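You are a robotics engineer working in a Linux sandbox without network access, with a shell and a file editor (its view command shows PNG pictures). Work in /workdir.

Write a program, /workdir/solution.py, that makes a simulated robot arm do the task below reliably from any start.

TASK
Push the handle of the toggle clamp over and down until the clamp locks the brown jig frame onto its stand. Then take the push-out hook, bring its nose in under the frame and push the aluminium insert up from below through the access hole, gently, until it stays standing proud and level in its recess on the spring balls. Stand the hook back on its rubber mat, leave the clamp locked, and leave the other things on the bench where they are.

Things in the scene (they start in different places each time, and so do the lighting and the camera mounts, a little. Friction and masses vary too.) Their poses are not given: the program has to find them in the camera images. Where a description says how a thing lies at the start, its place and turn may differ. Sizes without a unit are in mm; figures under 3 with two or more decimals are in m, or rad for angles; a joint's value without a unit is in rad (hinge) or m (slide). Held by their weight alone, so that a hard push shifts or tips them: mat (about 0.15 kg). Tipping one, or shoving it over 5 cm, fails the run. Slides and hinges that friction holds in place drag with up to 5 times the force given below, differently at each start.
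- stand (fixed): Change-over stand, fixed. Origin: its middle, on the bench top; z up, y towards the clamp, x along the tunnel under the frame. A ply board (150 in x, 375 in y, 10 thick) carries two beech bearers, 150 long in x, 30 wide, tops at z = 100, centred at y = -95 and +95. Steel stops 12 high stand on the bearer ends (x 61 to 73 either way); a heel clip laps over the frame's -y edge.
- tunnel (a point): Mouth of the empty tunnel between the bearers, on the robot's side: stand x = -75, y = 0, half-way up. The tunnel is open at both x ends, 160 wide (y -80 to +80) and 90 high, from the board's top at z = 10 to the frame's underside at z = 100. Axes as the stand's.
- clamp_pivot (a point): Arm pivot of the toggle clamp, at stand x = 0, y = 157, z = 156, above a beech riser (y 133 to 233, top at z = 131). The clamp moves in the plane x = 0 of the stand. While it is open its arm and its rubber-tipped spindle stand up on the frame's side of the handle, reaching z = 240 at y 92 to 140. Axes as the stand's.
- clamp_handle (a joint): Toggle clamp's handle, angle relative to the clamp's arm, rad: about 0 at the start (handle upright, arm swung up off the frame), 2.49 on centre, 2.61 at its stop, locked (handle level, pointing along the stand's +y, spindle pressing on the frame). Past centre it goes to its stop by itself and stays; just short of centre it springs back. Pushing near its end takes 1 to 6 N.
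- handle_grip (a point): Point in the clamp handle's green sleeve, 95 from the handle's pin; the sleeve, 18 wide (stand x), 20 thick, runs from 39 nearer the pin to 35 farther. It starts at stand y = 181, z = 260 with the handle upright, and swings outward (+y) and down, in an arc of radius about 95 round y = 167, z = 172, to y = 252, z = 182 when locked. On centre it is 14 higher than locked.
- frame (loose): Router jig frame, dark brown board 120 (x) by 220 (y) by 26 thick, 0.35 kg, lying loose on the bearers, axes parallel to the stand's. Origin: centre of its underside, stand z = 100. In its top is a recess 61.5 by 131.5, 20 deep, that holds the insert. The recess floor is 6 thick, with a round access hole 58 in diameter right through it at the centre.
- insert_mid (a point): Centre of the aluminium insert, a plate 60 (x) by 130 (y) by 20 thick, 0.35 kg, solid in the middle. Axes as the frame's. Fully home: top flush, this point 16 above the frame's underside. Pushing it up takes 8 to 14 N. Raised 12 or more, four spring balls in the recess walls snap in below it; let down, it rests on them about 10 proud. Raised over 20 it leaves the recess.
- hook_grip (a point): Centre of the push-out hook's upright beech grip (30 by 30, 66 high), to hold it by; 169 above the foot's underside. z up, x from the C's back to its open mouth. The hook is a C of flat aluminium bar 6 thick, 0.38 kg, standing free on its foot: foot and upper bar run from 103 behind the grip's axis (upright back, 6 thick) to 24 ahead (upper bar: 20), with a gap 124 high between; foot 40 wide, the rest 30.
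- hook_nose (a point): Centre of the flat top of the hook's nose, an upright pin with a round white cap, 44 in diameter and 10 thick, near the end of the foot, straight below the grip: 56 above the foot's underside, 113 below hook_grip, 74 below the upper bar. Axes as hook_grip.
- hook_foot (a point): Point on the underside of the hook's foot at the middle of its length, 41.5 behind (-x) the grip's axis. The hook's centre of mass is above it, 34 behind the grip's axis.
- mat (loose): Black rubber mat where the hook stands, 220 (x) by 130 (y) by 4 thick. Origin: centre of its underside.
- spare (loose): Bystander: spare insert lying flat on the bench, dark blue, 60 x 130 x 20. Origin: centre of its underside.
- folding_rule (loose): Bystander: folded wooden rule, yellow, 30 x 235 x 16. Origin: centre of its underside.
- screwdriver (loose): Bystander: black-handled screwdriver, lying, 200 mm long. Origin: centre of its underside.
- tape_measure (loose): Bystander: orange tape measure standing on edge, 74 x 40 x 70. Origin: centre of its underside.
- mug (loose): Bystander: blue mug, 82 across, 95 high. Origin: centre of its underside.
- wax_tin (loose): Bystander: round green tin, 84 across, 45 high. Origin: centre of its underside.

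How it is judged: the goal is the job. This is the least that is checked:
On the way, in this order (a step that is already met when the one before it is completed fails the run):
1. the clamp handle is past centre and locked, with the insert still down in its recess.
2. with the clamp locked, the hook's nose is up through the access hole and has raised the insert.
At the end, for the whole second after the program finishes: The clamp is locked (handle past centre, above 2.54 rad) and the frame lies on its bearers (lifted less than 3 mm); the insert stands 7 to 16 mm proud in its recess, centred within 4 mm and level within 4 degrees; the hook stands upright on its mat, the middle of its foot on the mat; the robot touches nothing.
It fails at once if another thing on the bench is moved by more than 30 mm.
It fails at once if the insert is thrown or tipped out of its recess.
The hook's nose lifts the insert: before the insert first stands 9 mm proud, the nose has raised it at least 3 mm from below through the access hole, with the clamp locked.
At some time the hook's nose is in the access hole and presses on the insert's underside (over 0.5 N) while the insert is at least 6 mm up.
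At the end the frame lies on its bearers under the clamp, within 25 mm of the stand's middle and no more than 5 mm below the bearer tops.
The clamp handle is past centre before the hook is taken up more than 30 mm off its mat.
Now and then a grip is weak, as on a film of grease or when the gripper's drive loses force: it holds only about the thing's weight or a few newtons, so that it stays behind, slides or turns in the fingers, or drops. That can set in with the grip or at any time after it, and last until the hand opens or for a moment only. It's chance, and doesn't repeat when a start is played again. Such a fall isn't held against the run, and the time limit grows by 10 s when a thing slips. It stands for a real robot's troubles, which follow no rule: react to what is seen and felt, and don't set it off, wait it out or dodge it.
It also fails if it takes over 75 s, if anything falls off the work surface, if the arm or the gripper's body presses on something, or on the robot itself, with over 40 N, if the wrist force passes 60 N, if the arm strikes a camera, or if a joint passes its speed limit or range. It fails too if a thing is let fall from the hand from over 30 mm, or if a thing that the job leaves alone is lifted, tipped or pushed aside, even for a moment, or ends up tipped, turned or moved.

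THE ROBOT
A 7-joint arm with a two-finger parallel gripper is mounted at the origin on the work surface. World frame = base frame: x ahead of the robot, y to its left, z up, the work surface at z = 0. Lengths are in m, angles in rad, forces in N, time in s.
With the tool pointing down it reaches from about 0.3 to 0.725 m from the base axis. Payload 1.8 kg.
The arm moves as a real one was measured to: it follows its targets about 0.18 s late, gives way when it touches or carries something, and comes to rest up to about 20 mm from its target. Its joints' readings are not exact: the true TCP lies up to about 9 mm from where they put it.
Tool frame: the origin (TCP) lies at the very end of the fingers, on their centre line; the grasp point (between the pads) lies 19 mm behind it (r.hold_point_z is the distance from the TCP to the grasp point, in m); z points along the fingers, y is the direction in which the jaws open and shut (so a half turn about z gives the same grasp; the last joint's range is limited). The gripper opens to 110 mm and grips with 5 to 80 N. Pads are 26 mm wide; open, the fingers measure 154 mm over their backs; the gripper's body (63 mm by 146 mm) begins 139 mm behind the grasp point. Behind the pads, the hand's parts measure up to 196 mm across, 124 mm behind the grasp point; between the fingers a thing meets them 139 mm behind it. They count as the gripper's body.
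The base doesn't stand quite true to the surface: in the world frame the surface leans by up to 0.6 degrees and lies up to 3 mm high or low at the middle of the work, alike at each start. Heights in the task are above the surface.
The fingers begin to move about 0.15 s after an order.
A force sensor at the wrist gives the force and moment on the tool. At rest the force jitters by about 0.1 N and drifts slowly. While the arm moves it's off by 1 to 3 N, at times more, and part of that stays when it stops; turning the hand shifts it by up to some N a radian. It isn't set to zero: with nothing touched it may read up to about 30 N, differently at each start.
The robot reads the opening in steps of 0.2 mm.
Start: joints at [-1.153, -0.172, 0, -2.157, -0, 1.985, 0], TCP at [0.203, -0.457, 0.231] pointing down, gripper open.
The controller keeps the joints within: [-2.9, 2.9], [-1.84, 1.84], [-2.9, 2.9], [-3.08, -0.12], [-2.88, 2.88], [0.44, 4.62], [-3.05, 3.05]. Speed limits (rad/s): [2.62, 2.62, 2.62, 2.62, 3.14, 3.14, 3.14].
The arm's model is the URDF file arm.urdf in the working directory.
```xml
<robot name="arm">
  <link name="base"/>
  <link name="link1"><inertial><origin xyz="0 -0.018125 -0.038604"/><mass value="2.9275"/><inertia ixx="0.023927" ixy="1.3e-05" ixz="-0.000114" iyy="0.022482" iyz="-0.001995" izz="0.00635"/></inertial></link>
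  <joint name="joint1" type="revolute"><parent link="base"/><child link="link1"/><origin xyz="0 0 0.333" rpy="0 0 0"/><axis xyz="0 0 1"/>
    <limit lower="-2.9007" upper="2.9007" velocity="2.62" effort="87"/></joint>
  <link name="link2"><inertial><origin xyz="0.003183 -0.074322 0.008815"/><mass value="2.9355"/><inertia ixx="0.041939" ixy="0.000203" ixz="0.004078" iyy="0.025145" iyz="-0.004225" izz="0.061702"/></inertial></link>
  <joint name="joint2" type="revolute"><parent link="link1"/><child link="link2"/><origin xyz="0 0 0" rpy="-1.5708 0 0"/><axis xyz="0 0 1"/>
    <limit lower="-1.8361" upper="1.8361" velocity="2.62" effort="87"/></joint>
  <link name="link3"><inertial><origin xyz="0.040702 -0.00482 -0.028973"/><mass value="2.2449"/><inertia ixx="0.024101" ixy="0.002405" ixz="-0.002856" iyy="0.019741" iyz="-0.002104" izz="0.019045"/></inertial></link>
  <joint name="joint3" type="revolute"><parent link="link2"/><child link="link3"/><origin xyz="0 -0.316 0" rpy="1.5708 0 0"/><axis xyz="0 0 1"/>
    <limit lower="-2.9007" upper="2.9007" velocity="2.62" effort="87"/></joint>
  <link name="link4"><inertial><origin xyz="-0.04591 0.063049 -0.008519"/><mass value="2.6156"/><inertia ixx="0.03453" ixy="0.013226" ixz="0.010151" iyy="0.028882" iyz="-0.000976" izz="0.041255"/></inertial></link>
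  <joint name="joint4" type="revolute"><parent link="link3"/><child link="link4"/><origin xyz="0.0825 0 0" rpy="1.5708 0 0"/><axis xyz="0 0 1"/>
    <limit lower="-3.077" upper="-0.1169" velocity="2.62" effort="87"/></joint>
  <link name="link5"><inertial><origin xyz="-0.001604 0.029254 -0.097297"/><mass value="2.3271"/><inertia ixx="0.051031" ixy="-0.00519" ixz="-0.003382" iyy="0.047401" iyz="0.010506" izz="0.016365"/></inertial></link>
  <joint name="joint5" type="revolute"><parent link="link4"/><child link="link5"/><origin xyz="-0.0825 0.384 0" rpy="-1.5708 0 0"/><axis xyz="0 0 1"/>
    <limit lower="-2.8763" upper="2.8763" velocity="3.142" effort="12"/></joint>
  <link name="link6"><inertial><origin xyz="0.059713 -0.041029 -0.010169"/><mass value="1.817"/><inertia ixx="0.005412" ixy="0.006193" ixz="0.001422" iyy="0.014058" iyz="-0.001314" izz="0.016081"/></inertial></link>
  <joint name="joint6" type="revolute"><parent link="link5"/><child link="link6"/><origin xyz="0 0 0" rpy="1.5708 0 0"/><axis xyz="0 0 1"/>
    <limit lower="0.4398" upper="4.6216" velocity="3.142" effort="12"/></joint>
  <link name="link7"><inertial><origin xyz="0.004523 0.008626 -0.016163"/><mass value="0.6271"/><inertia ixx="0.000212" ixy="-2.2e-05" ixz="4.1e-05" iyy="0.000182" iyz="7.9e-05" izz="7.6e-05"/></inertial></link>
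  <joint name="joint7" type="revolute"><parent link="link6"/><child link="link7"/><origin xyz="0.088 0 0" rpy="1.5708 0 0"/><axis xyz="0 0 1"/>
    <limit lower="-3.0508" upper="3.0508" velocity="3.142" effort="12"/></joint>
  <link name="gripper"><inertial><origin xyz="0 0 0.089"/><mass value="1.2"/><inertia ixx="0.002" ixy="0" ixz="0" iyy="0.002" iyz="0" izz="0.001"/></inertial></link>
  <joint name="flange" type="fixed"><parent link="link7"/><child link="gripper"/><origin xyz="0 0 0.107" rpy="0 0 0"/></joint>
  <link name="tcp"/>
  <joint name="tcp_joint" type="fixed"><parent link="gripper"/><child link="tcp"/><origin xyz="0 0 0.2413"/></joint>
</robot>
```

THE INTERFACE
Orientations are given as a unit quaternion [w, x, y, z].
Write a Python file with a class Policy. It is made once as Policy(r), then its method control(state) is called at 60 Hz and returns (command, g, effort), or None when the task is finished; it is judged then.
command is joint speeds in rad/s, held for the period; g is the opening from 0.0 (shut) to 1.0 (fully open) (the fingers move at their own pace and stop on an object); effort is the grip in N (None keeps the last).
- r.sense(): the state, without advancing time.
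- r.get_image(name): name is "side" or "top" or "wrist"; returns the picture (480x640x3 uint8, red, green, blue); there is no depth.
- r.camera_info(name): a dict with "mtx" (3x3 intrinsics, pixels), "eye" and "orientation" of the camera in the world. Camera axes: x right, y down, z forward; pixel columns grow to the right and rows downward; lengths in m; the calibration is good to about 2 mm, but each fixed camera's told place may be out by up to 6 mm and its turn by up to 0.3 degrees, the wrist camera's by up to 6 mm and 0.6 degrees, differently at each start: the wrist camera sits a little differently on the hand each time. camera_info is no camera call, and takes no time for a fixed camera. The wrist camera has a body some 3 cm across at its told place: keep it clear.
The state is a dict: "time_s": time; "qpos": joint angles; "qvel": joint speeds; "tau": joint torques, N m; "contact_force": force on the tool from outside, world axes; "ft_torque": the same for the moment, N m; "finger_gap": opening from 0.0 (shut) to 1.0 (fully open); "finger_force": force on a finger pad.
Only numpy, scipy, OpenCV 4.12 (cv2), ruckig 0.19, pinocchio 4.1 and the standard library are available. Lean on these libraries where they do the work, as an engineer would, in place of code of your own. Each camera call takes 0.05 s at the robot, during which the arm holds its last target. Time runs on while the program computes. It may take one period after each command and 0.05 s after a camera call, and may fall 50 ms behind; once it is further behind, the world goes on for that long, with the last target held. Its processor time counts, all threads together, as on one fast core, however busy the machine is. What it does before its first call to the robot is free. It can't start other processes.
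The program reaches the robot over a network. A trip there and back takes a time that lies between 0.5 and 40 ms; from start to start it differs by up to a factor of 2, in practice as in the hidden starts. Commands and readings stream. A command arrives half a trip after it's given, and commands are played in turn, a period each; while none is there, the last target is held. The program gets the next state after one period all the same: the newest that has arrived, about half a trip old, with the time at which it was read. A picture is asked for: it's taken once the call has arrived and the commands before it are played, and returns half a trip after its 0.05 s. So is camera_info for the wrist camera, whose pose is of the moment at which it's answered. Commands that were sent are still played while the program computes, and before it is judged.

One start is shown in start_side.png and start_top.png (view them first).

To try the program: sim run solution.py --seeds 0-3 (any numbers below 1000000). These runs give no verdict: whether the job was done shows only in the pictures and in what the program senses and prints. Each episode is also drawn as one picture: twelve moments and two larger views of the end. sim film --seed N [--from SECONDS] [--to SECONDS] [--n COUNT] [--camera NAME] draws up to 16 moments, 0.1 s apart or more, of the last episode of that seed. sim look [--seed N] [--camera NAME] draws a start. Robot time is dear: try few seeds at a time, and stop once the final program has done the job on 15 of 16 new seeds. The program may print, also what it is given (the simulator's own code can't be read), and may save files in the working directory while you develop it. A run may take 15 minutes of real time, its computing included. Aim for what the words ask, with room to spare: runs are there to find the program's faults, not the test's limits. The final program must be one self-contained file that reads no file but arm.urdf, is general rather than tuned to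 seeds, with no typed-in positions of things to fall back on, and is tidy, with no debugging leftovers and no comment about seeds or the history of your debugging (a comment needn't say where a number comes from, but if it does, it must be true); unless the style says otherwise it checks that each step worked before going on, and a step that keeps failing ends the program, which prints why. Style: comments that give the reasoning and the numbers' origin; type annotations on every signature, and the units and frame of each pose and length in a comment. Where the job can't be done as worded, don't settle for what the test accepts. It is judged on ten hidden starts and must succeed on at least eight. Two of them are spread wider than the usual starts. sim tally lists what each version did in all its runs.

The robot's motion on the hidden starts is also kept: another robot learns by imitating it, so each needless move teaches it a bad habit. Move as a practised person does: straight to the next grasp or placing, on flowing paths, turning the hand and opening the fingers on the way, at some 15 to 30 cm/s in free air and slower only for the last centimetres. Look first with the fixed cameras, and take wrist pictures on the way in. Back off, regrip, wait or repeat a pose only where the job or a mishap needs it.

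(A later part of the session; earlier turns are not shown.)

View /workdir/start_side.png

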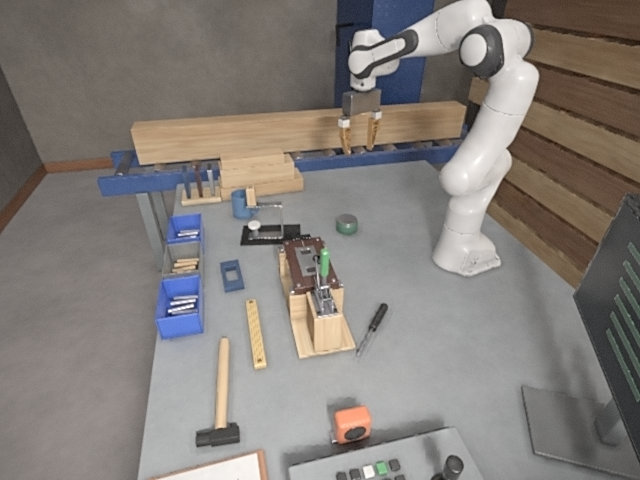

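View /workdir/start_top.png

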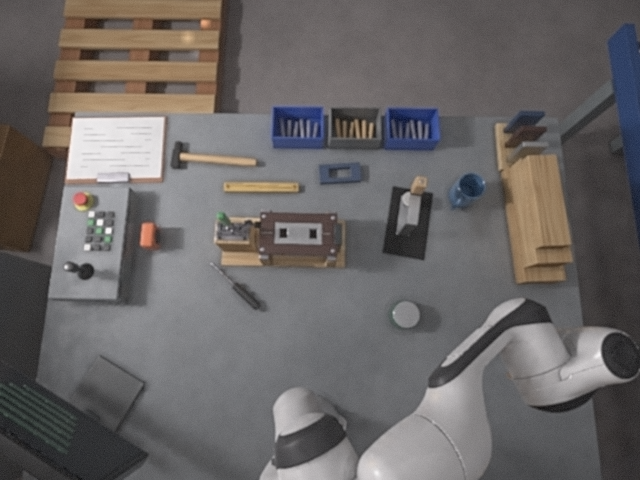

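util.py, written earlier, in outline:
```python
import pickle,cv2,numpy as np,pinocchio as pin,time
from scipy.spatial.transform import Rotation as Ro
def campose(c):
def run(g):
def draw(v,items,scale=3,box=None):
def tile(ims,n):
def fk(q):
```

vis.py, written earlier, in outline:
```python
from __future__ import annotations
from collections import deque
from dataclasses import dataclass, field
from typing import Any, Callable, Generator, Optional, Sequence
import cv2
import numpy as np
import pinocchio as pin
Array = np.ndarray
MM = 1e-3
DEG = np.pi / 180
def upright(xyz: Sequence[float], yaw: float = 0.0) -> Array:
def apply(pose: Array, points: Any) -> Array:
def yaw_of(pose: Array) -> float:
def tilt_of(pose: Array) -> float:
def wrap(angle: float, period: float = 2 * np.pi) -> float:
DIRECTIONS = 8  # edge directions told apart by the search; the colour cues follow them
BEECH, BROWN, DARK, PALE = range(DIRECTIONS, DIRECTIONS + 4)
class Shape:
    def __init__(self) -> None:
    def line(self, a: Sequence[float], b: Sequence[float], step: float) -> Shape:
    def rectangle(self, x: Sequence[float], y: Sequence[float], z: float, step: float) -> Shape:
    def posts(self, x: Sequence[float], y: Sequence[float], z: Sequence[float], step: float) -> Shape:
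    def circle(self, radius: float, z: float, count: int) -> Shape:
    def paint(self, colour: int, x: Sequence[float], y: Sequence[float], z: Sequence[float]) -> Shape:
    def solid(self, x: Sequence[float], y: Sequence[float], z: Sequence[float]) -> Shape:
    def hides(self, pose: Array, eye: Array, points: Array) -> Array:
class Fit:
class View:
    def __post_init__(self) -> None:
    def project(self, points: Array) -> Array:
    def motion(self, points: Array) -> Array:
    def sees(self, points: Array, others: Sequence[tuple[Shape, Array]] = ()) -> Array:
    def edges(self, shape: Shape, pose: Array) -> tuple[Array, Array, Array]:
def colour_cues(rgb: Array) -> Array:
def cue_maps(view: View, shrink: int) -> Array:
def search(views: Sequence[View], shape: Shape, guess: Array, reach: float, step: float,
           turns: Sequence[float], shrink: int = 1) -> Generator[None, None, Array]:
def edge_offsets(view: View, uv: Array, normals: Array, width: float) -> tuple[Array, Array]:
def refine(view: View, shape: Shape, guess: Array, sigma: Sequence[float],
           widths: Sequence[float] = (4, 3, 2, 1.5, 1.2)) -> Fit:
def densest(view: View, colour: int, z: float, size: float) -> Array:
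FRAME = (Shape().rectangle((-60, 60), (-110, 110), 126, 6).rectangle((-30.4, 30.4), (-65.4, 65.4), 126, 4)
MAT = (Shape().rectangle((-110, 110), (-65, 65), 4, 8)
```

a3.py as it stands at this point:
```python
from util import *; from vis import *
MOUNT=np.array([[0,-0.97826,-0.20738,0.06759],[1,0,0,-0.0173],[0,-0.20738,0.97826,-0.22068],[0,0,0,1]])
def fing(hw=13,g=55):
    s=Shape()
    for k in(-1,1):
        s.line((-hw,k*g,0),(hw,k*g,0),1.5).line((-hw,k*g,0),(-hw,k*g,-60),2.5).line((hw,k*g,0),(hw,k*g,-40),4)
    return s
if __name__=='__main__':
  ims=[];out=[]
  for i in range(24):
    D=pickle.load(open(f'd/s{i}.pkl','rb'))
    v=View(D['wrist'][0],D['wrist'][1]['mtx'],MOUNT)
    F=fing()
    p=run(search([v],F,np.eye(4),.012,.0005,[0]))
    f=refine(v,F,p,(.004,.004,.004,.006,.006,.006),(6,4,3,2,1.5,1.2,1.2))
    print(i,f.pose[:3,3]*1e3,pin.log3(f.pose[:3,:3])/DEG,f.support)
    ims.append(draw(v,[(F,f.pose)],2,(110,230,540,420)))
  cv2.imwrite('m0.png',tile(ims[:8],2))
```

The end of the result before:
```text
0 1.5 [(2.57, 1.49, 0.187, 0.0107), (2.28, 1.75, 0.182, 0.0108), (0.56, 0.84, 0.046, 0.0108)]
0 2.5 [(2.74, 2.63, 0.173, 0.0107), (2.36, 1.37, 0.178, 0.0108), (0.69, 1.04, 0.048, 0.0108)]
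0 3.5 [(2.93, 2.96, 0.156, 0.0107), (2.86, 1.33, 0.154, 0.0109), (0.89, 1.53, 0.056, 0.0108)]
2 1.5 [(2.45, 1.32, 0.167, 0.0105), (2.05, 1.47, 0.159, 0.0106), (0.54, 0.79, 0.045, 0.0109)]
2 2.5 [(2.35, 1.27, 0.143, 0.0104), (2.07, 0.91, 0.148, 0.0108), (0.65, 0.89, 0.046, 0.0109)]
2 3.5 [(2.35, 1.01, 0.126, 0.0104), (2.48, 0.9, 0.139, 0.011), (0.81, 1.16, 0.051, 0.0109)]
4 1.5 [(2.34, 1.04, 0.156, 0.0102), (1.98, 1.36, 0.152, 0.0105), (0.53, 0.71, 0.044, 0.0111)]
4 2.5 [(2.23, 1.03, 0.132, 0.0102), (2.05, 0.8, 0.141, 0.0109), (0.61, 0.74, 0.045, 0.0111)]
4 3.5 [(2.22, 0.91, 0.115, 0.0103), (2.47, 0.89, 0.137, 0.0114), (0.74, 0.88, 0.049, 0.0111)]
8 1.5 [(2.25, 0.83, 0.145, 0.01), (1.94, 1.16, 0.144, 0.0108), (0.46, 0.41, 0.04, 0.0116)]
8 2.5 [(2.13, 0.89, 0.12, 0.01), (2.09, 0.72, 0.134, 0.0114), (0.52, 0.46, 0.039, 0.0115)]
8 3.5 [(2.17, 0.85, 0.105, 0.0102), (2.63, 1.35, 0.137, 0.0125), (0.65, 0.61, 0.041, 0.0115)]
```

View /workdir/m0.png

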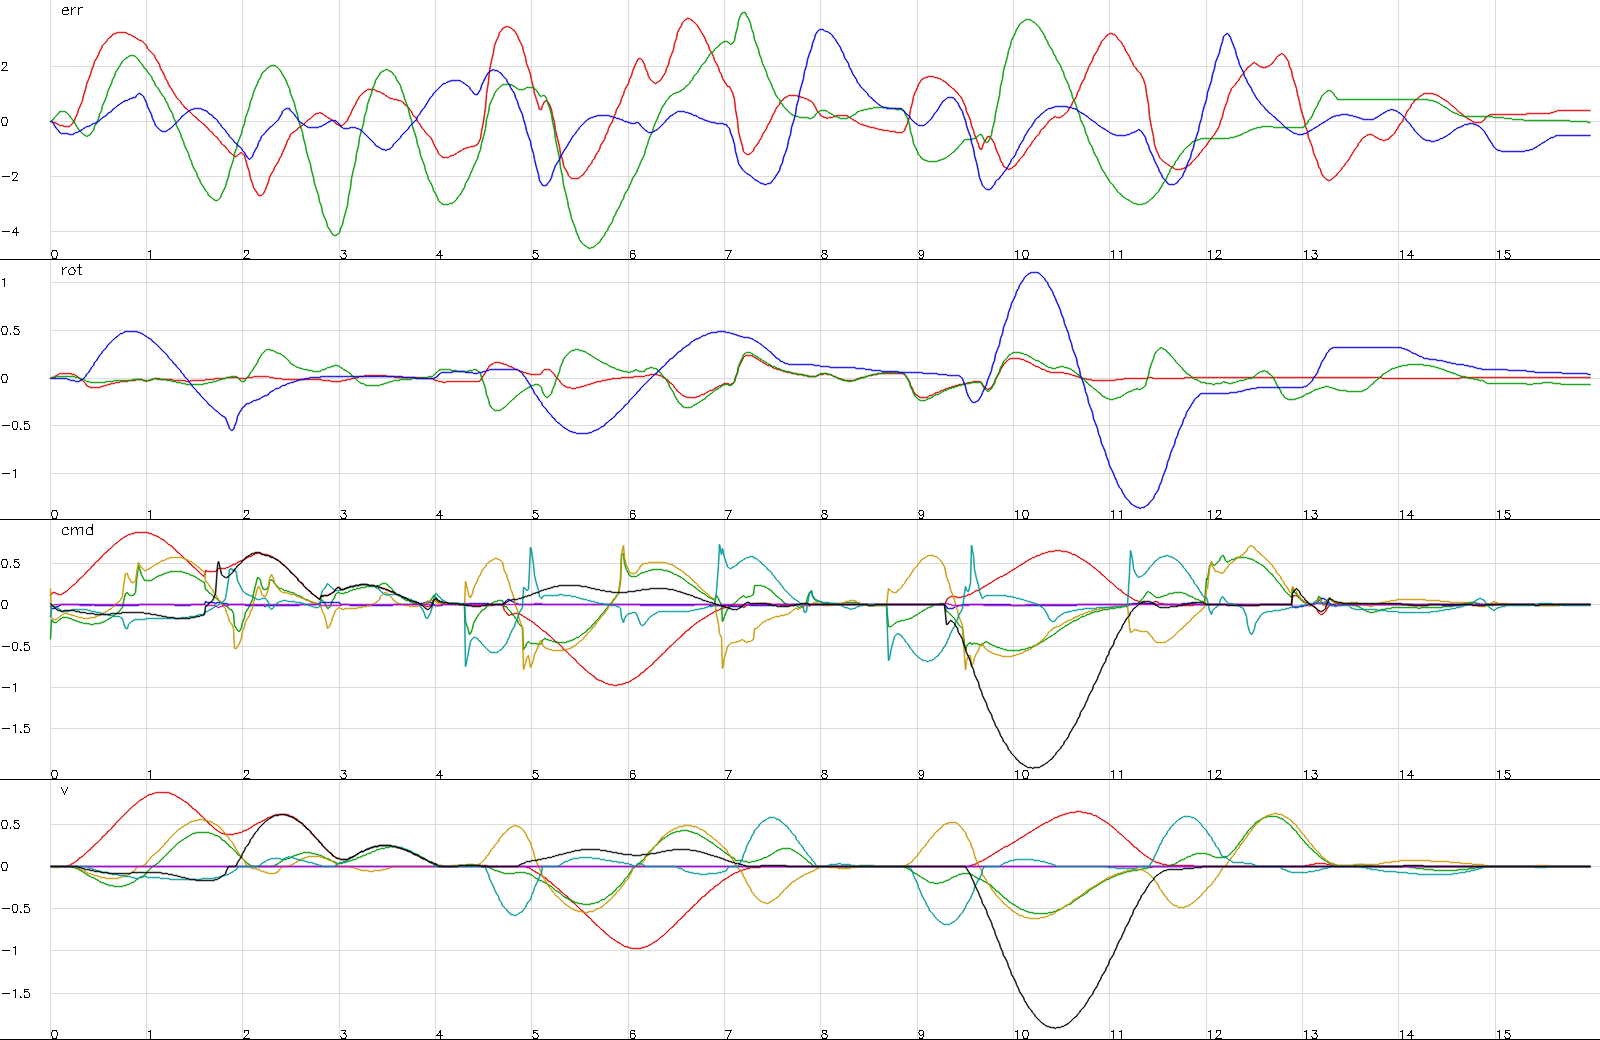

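```bash
cd /workdir; cat > a8.py <<'E'
from util import *; from vis import *; from a3 import MOUNT,fing
def hand(gap):
    s=Shape().solid((-34,34),(-75,75),(-215,-156))
    for k in(-1,1):
        for z0,z1,w in((1,-25,9),(-25,-50,16),(-50,-75,23),(-75,-160,45)):
            s.solid((-15,15),(k*(gap/2-1.5),k*(gap/2+w)),(z0+1,z1))
    return s
ims=[]
for sd in(1,5):
  D=pickle.load(open(f'd/id{sd}.pkl','rb'));L=D['log'];P=D['pics']
  t=np.array([l[0]['time_s'] for l in L]+[p[4]['time_s'] for p in P]);q=np.array([l[0]['qpos'] for l in L]+[p[4]['qpos'] for p in P]);o=t.argsort();t=t[o];q=q[o]
  K=P[2][2]['mtx'];v=View(P[2][1],K,MOUNT);F=fing(g=55.2);f=refine(v,F,run(search([v],F,np.eye(4),.012,.0005,[0])),(.004,.004,.004,.006,.006,.006),(6,4,3,2,1.5,1.2,1.2))
  mount=np.linalg.inv(f.pose)@MOUNT
  if sd==1:
    for uv in [(232,260),(180,283),(130,305),(60,325),(0,375),(140,395),(85,385),(456,259),(540,288),(620,318)]:
        r=mount[:3,:3]@np.linalg.solve(K,[*uv,1]);print(uv,(mount[:3,3]+r*(.013-mount[0,3])/r[0])*1e3)
  print('coarse',D['S'][:3,3],D['H'][:3,3])
  for j,p in enumerate(P[3:]):
    if p[0]!='wrist':continue
    for dt in (0,.05):
        T=fk([np.interp(p[4]['time_s']-dt,t,a) for a in q.T]);v=View(p[1],K,T@mount,[(hand(110),T)])
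        sh,g=(FRAME,D['S']) if j<6 else (HOOK,D['H']);t0=time.process_time()
        g=run(search([v],sh,g,.03,.002,np.arange(-6,7,2)*DEG,2));t1=time.process_time()
        f=refine(v,sh,g,(.01,.01,.008,.01,.01,.05),(6,4,3,2,1.5,1.2))
        print(j,dt,apply(f.pose,[0,0,.126 if j<6 else .17])*1e3,round(yaw_of(f.pose)/DEG,1),f.pose[:2,2]/DEG,round(f.support,2),f.count,round(t1-t0,3),round(time.process_time()-t1,3))
    if j in(5,9): ims.append(draw(v,[(sh,f.pose)],2.5,(130,50,450,330)))
cv2.imwrite('m0.png',tile(ims,2))
E
python3 a8.py
```

View /workdir/m0.png

```text
(232, 260) [ 13.     -53.9723  -4.2151]
(180, 283) [ 13.     -68.6541 -40.444 ]
(130, 305) [ 13.     -79.0015 -65.7495]
(60, 325) [ 13.     -94.0453 -83.5698]
(0, 375) [  13.      -91.8872 -114.9962]
(140, 395) [  13.      -53.6064 -124.1815]
(85, 385) [  13.      -68.3831 -119.7804]
(456, 259) [13.     54.8802 -2.6126]
(540, 288) [ 13.      74.6738 -47.1535]
(620, 318) [ 13.      86.1676 -78.0838]
coarse [ 0.616 -0.04   0.   ] [ 0.374 -0.443  0.004]
0 0 [630.9079 -51.8709 126.3348] 13.8 [-0.0566 -0.1891] 0.87 175 0.012 0.005
0 0.05 [625.1901 -57.9217 125.323 ] 12.3 [-0.0488 -0.1835] 0.88 177 0.012 0.005
1 0 [625.6375 -55.0982 126.0181] 12.6 [-0.0873 -0.0738] 0.84 165 0.011 0.005
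1 0.05 [625.4709 -57.9094 126.0155] 12.4 [-0.0904 -0.07  ] 0.84 165 0.011 0.005
2 0 [621.9908 -45.5073 124.8017] 12.1 [-0.1217 -0.05  ] 0.82 160 0.011 0.005
2 0.05 [625.2641 -57.7576 124.5187] 12.0 [-0.1105 -0.0559] 0.81 158 0.011 0.005
3 0 [621.7946 -45.1165 124.2652] 12.2 [-0.0106 -0.0692] 0.78 154 0.011 0.005
3 0.05 [625.1456 -56.4876 122.5401] 12.3 [ 0.0726 -0.0656] 0.78 155 0.013 0.005
4 0 [627.1959 -57.8189 128.6682] 12.2 [-0.2124  0.309 ] 0.8 156 0.012 0.005
4 0.05 [627.1683 -57.8091 128.6654] 12.2 [-0.2128  0.3092] 0.8 156 0.012 0.005
5 0 [626.4412 -54.4027 126.4386] 12.5 [ 0.0009 -0.0984] 0.77 134 0.012 0.005
5 0.05 [626.4255 -54.3818 126.478 ] 12.6 [-0.0034 -0.0998] 0.78 135 0.011 0.005
6 0 [ 355.7818 -472.5748  170.7641] 157.3 [0.1756 0.3709] 0.77 108 0.012 0.005
6 0.05 [ 372.74   -456.9724  170.6962] 158.8 [0.1795 0.3767] 0.77 108 0.012 0.006
7 0 [ 365.6184 -460.9351  175.1696] 157.8 [0.4528 0.9476] 0.89 158 0.012 0.006
7 0.05 [ 372.6802 -453.9299  175.0249] 158.6 [0.4269 0.9406] 0.87 154 0.012 0.006
8 0 [ 372.9327 -453.4956  177.5465] 158.7 [0.1864 0.6662] 0.67 132 0.013 0.006
8 0.05 [ 372.9837 -453.5627  177.9813] 158.6 [0.1578 0.679 ] 0.67 132 0.012 0.006
9 0 [ 373.9027 -452.3444  177.1054] 158.9 [0.299  0.8318] 0.79 157 0.012 0.006
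9 0.05 [ 373.9003 -452.348   177.1061] 158.9 [0.2983 0.8312] 0.79 157 0.013 0.007
coarse [0.55  0.114 0.   ] [ 0.478 -0.26   0.004]
0 0 [560.211  114.5479 127.1197] -5.4 [-0.001  -0.1169] 0.86 171 0.014 0.005
0 0.05 [555.7329 105.4697 126.2705] -6.3 [-0.0028 -0.1052] 0.87 172 0.012 0.005
1 0 [555.6806 109.6901 126.3845] -6.2 [-0.061  -0.2017] 0.91 172 0.012 0.005
1 0.05 [556.0008 106.1227 126.169 ] -6.5 [-0.0576 -0.1941] 0.91 171 0.011 0.005
2 0 [557.0246 121.0621 126.8251] -6.5 [-0.1132 -0.1761] 0.91 180 0.011 0.005
2 0.05 [556.3643 108.5122 126.7843] -6.6 [-0.1188 -0.1758] 0.91 180 0.012 0.005
3 0 [557.0248 121.5419 128.3477] -6.4 [-0.0679 -0.0971] 0.84 166 0.012 0.005
3 0.05 [556.416  108.776  128.2631] -6.3 [-0.0598 -0.0878] 0.84 167 0.011 0.005
4 0 [555.8791 107.4819 130.1198] -6.5 [-0.0257  0.0355] 0.82 148 0.012 0.005
4 0.05 [555.8726 107.4865 130.1425] -6.5 [-0.0256  0.0341] 0.81 147 0.01 0.005
5 0 [554.962  108.8512 123.9709] -6.6 [0.0403 0.1509] 0.8 111 0.011 0.004
5 0.05 [554.9451 108.843  123.9672] -6.6 [0.0402 0.1507] 0.8 111 0.01 0.004
6 0 [ 476.8231 -290.4389  171.1393] 3.0 [0.0388 0.5465] 0.79 169 0.015 0.006
6 0.05 [ 481.3506 -273.3136  171.266 ] 2.7 [0.0399 0.5345] 0.79 168 0.014 0.006
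7 0 [ 480.2011 -282.5654  173.4185] 0.4 [0.0989 0.0081] 0.6 100 0.014 0.006
7 0.05 [ 481.8001 -270.7131  180.4531] 2.6 [0.1732 0.6383] 0.82 170 0.014 0.006
8 0 [ 483.0303 -269.3692  176.3721] 2.8 [0.0974 0.7398] 0.75 150 0.013 0.006
8 0.05 [ 483.0767 -269.3879  176.2459] 2.8 [0.1557 0.7645] 0.73 147 0.013 0.006
9 0 [ 483.5096 -268.5861  178.3206] 2.9 [0.0588 0.6636] 0.73 152 0.013 0.006
9 0.05 [ 483.496  -268.5406  178.1967] 2.9 [0.0834 0.6713] 0.74 153 0.013 0.006
```

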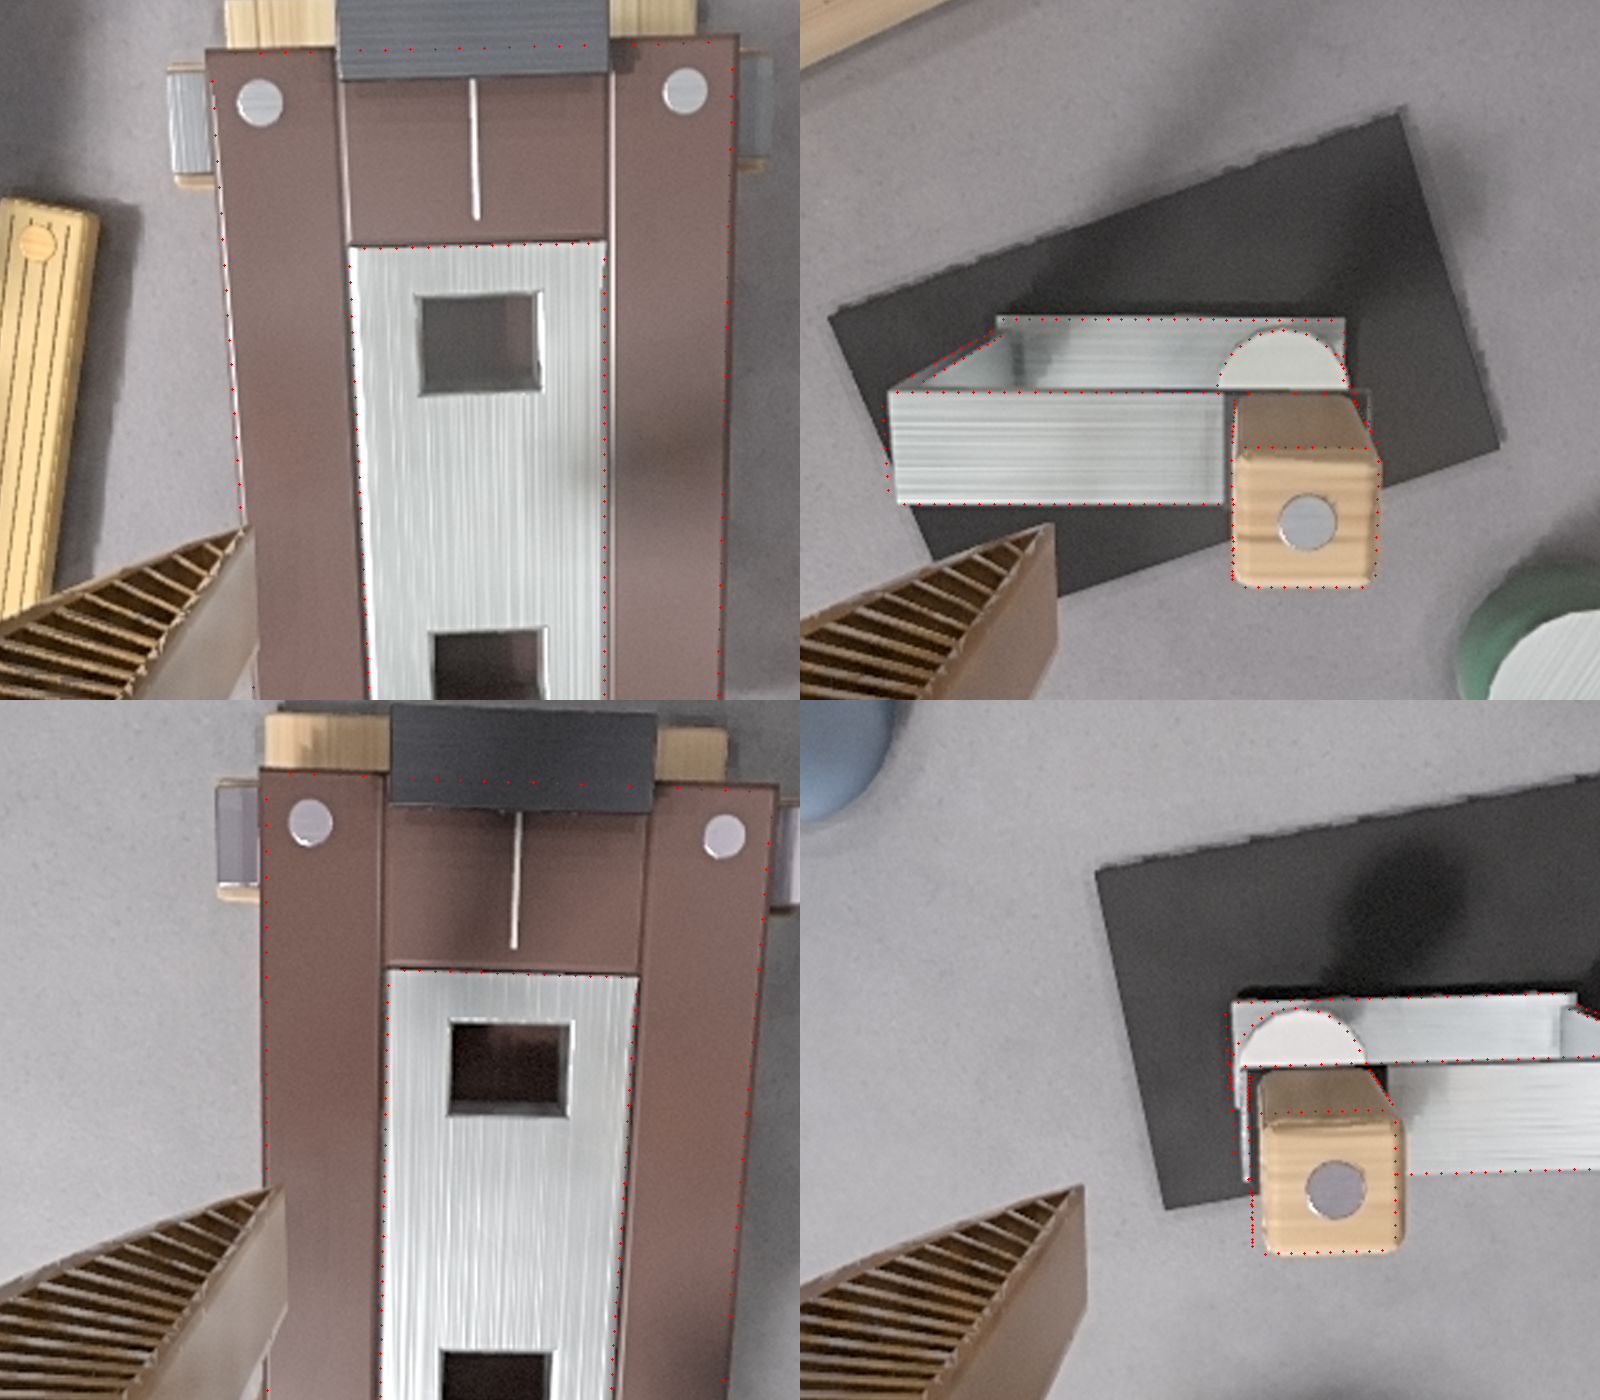

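```bash
cd /workdir; cat > a9.py <<'E'
from util import *; from vis import *; from a3 import MOUNT,fing
exec(open('a8.py').read().split('ims=[]')[0])
HK=(Shape().rectangle((-103,20),(-20,20),6,5).rectangle((-103,20),(-15,15),136,4).posts((-103,-97),(-15,15),(6,130),12).circle(22,56,36).circle(6,202,20)
 .line((-12,-15,200),(12,-15,200),3).line((-12,15,200),(12,15,200),3).line((15,-12,200),(15,12,200),3).line((-15,-12,200),(-15,12,200),3))
HK.solids=HOOK.solids.copy();HK.solids[:3,0,0]=-.103;HK.solids[0,1,0]=.02;HK.solids[1,1,0]=-.097
def rect(v,pose,x,y,z,s=5):
    X,Y=np.meshgrid(np.arange(x[0]*s,x[1]*s)/s,np.arange(y[0]*s,y[1]*s)/s)
    im=cv2.remap(v.rgb[...,::-1],v.project(apply(pose,np.stack([X,Y,X*0+z],-1)*1e-3)).astype(np.float32),None,cv2.INTER_CUBIC)
    for a in range(x[0],x[1],10):
        for b in range(y[0],y[1],10): cv2.circle(im,((a-x[0])*s,(b-y[0])*s),2 if a and b else 3,(0,0,255) if a and b else (255,0,0),-1)
    return im
A=[];B=[]
for sd in(1,5):
  D=pickle.load(open(f'd/id{sd}.pkl','rb'));P=D['pics']
  K=P[2][2]['mtx'];v=View(P[2][1],K,MOUNT);F=fing(g=55.2);f=refine(v,F,run(search([v],F,np.eye(4),.012,.0005,[0])),(.004,.004,.004,.006,.006,.006),(6,4,3,2,1.5,1.2,1.2))
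  mount=np.linalg.inv(f.pose)@MOUNT
  for j in(5,8,9):
    p=P[3+j];T=fk(p[4]['qpos']);v=View(p[1],K,T@mount,[(hand(110),T)])
    sh,g=(FRAME,D['S']) if j<6 else (HK,D['H'])
    g=run(search([v],sh,g,.03,.002,np.arange(-6,7,2)*DEG,2))
    f=refine(v,sh,g,(.01,.01,.008,.01,.01,.05),(6,4,3,2,1.5,1.2))
    print(j,apply(f.pose,[0,0,.126 if j<6 else .17])*1e3,round(yaw_of(f.pose)/DEG,1),f.pose[:2,2]/DEG,round(f.support,2),f.count)
    if j==5:A.append(rect(v,f.pose,(-80,80),(-130,130),126))
    if j==9:B.append(np.vstack([rect(v,f.pose,(-120,40),(-30,30),z) for z in(6,56,136,202)]))
cv2.imwrite('m0.png',np.hstack(A));cv2.imwrite('m1.png',np.hstack(B))
E
python3 a9.py
```

View /workdir/m0.png

View /workdir/m1.png

```text
5 [626.4412 -54.4027 126.4386] 12.5 [ 0.0009 -0.0984] 0.77 134
8 [ 372.9328 -453.9958  181.6798] 158.4 [0.2452 0.9034] 0.85 147
9 [ 373.7773 -452.5904  181.5262] 158.3 [0.2942 0.9892] 0.95 162
5 [554.962  108.8512 123.9709] -6.6 [0.0403 0.1509] 0.8 111
8 [ 481.2586 -269.4924  180.568 ] 3.3 [-0.0698  0.6456] 0.89 163
9 [ 481.4233 -268.9287  180.1372] 3.0 [-0.03    0.5532] 0.78 136
```

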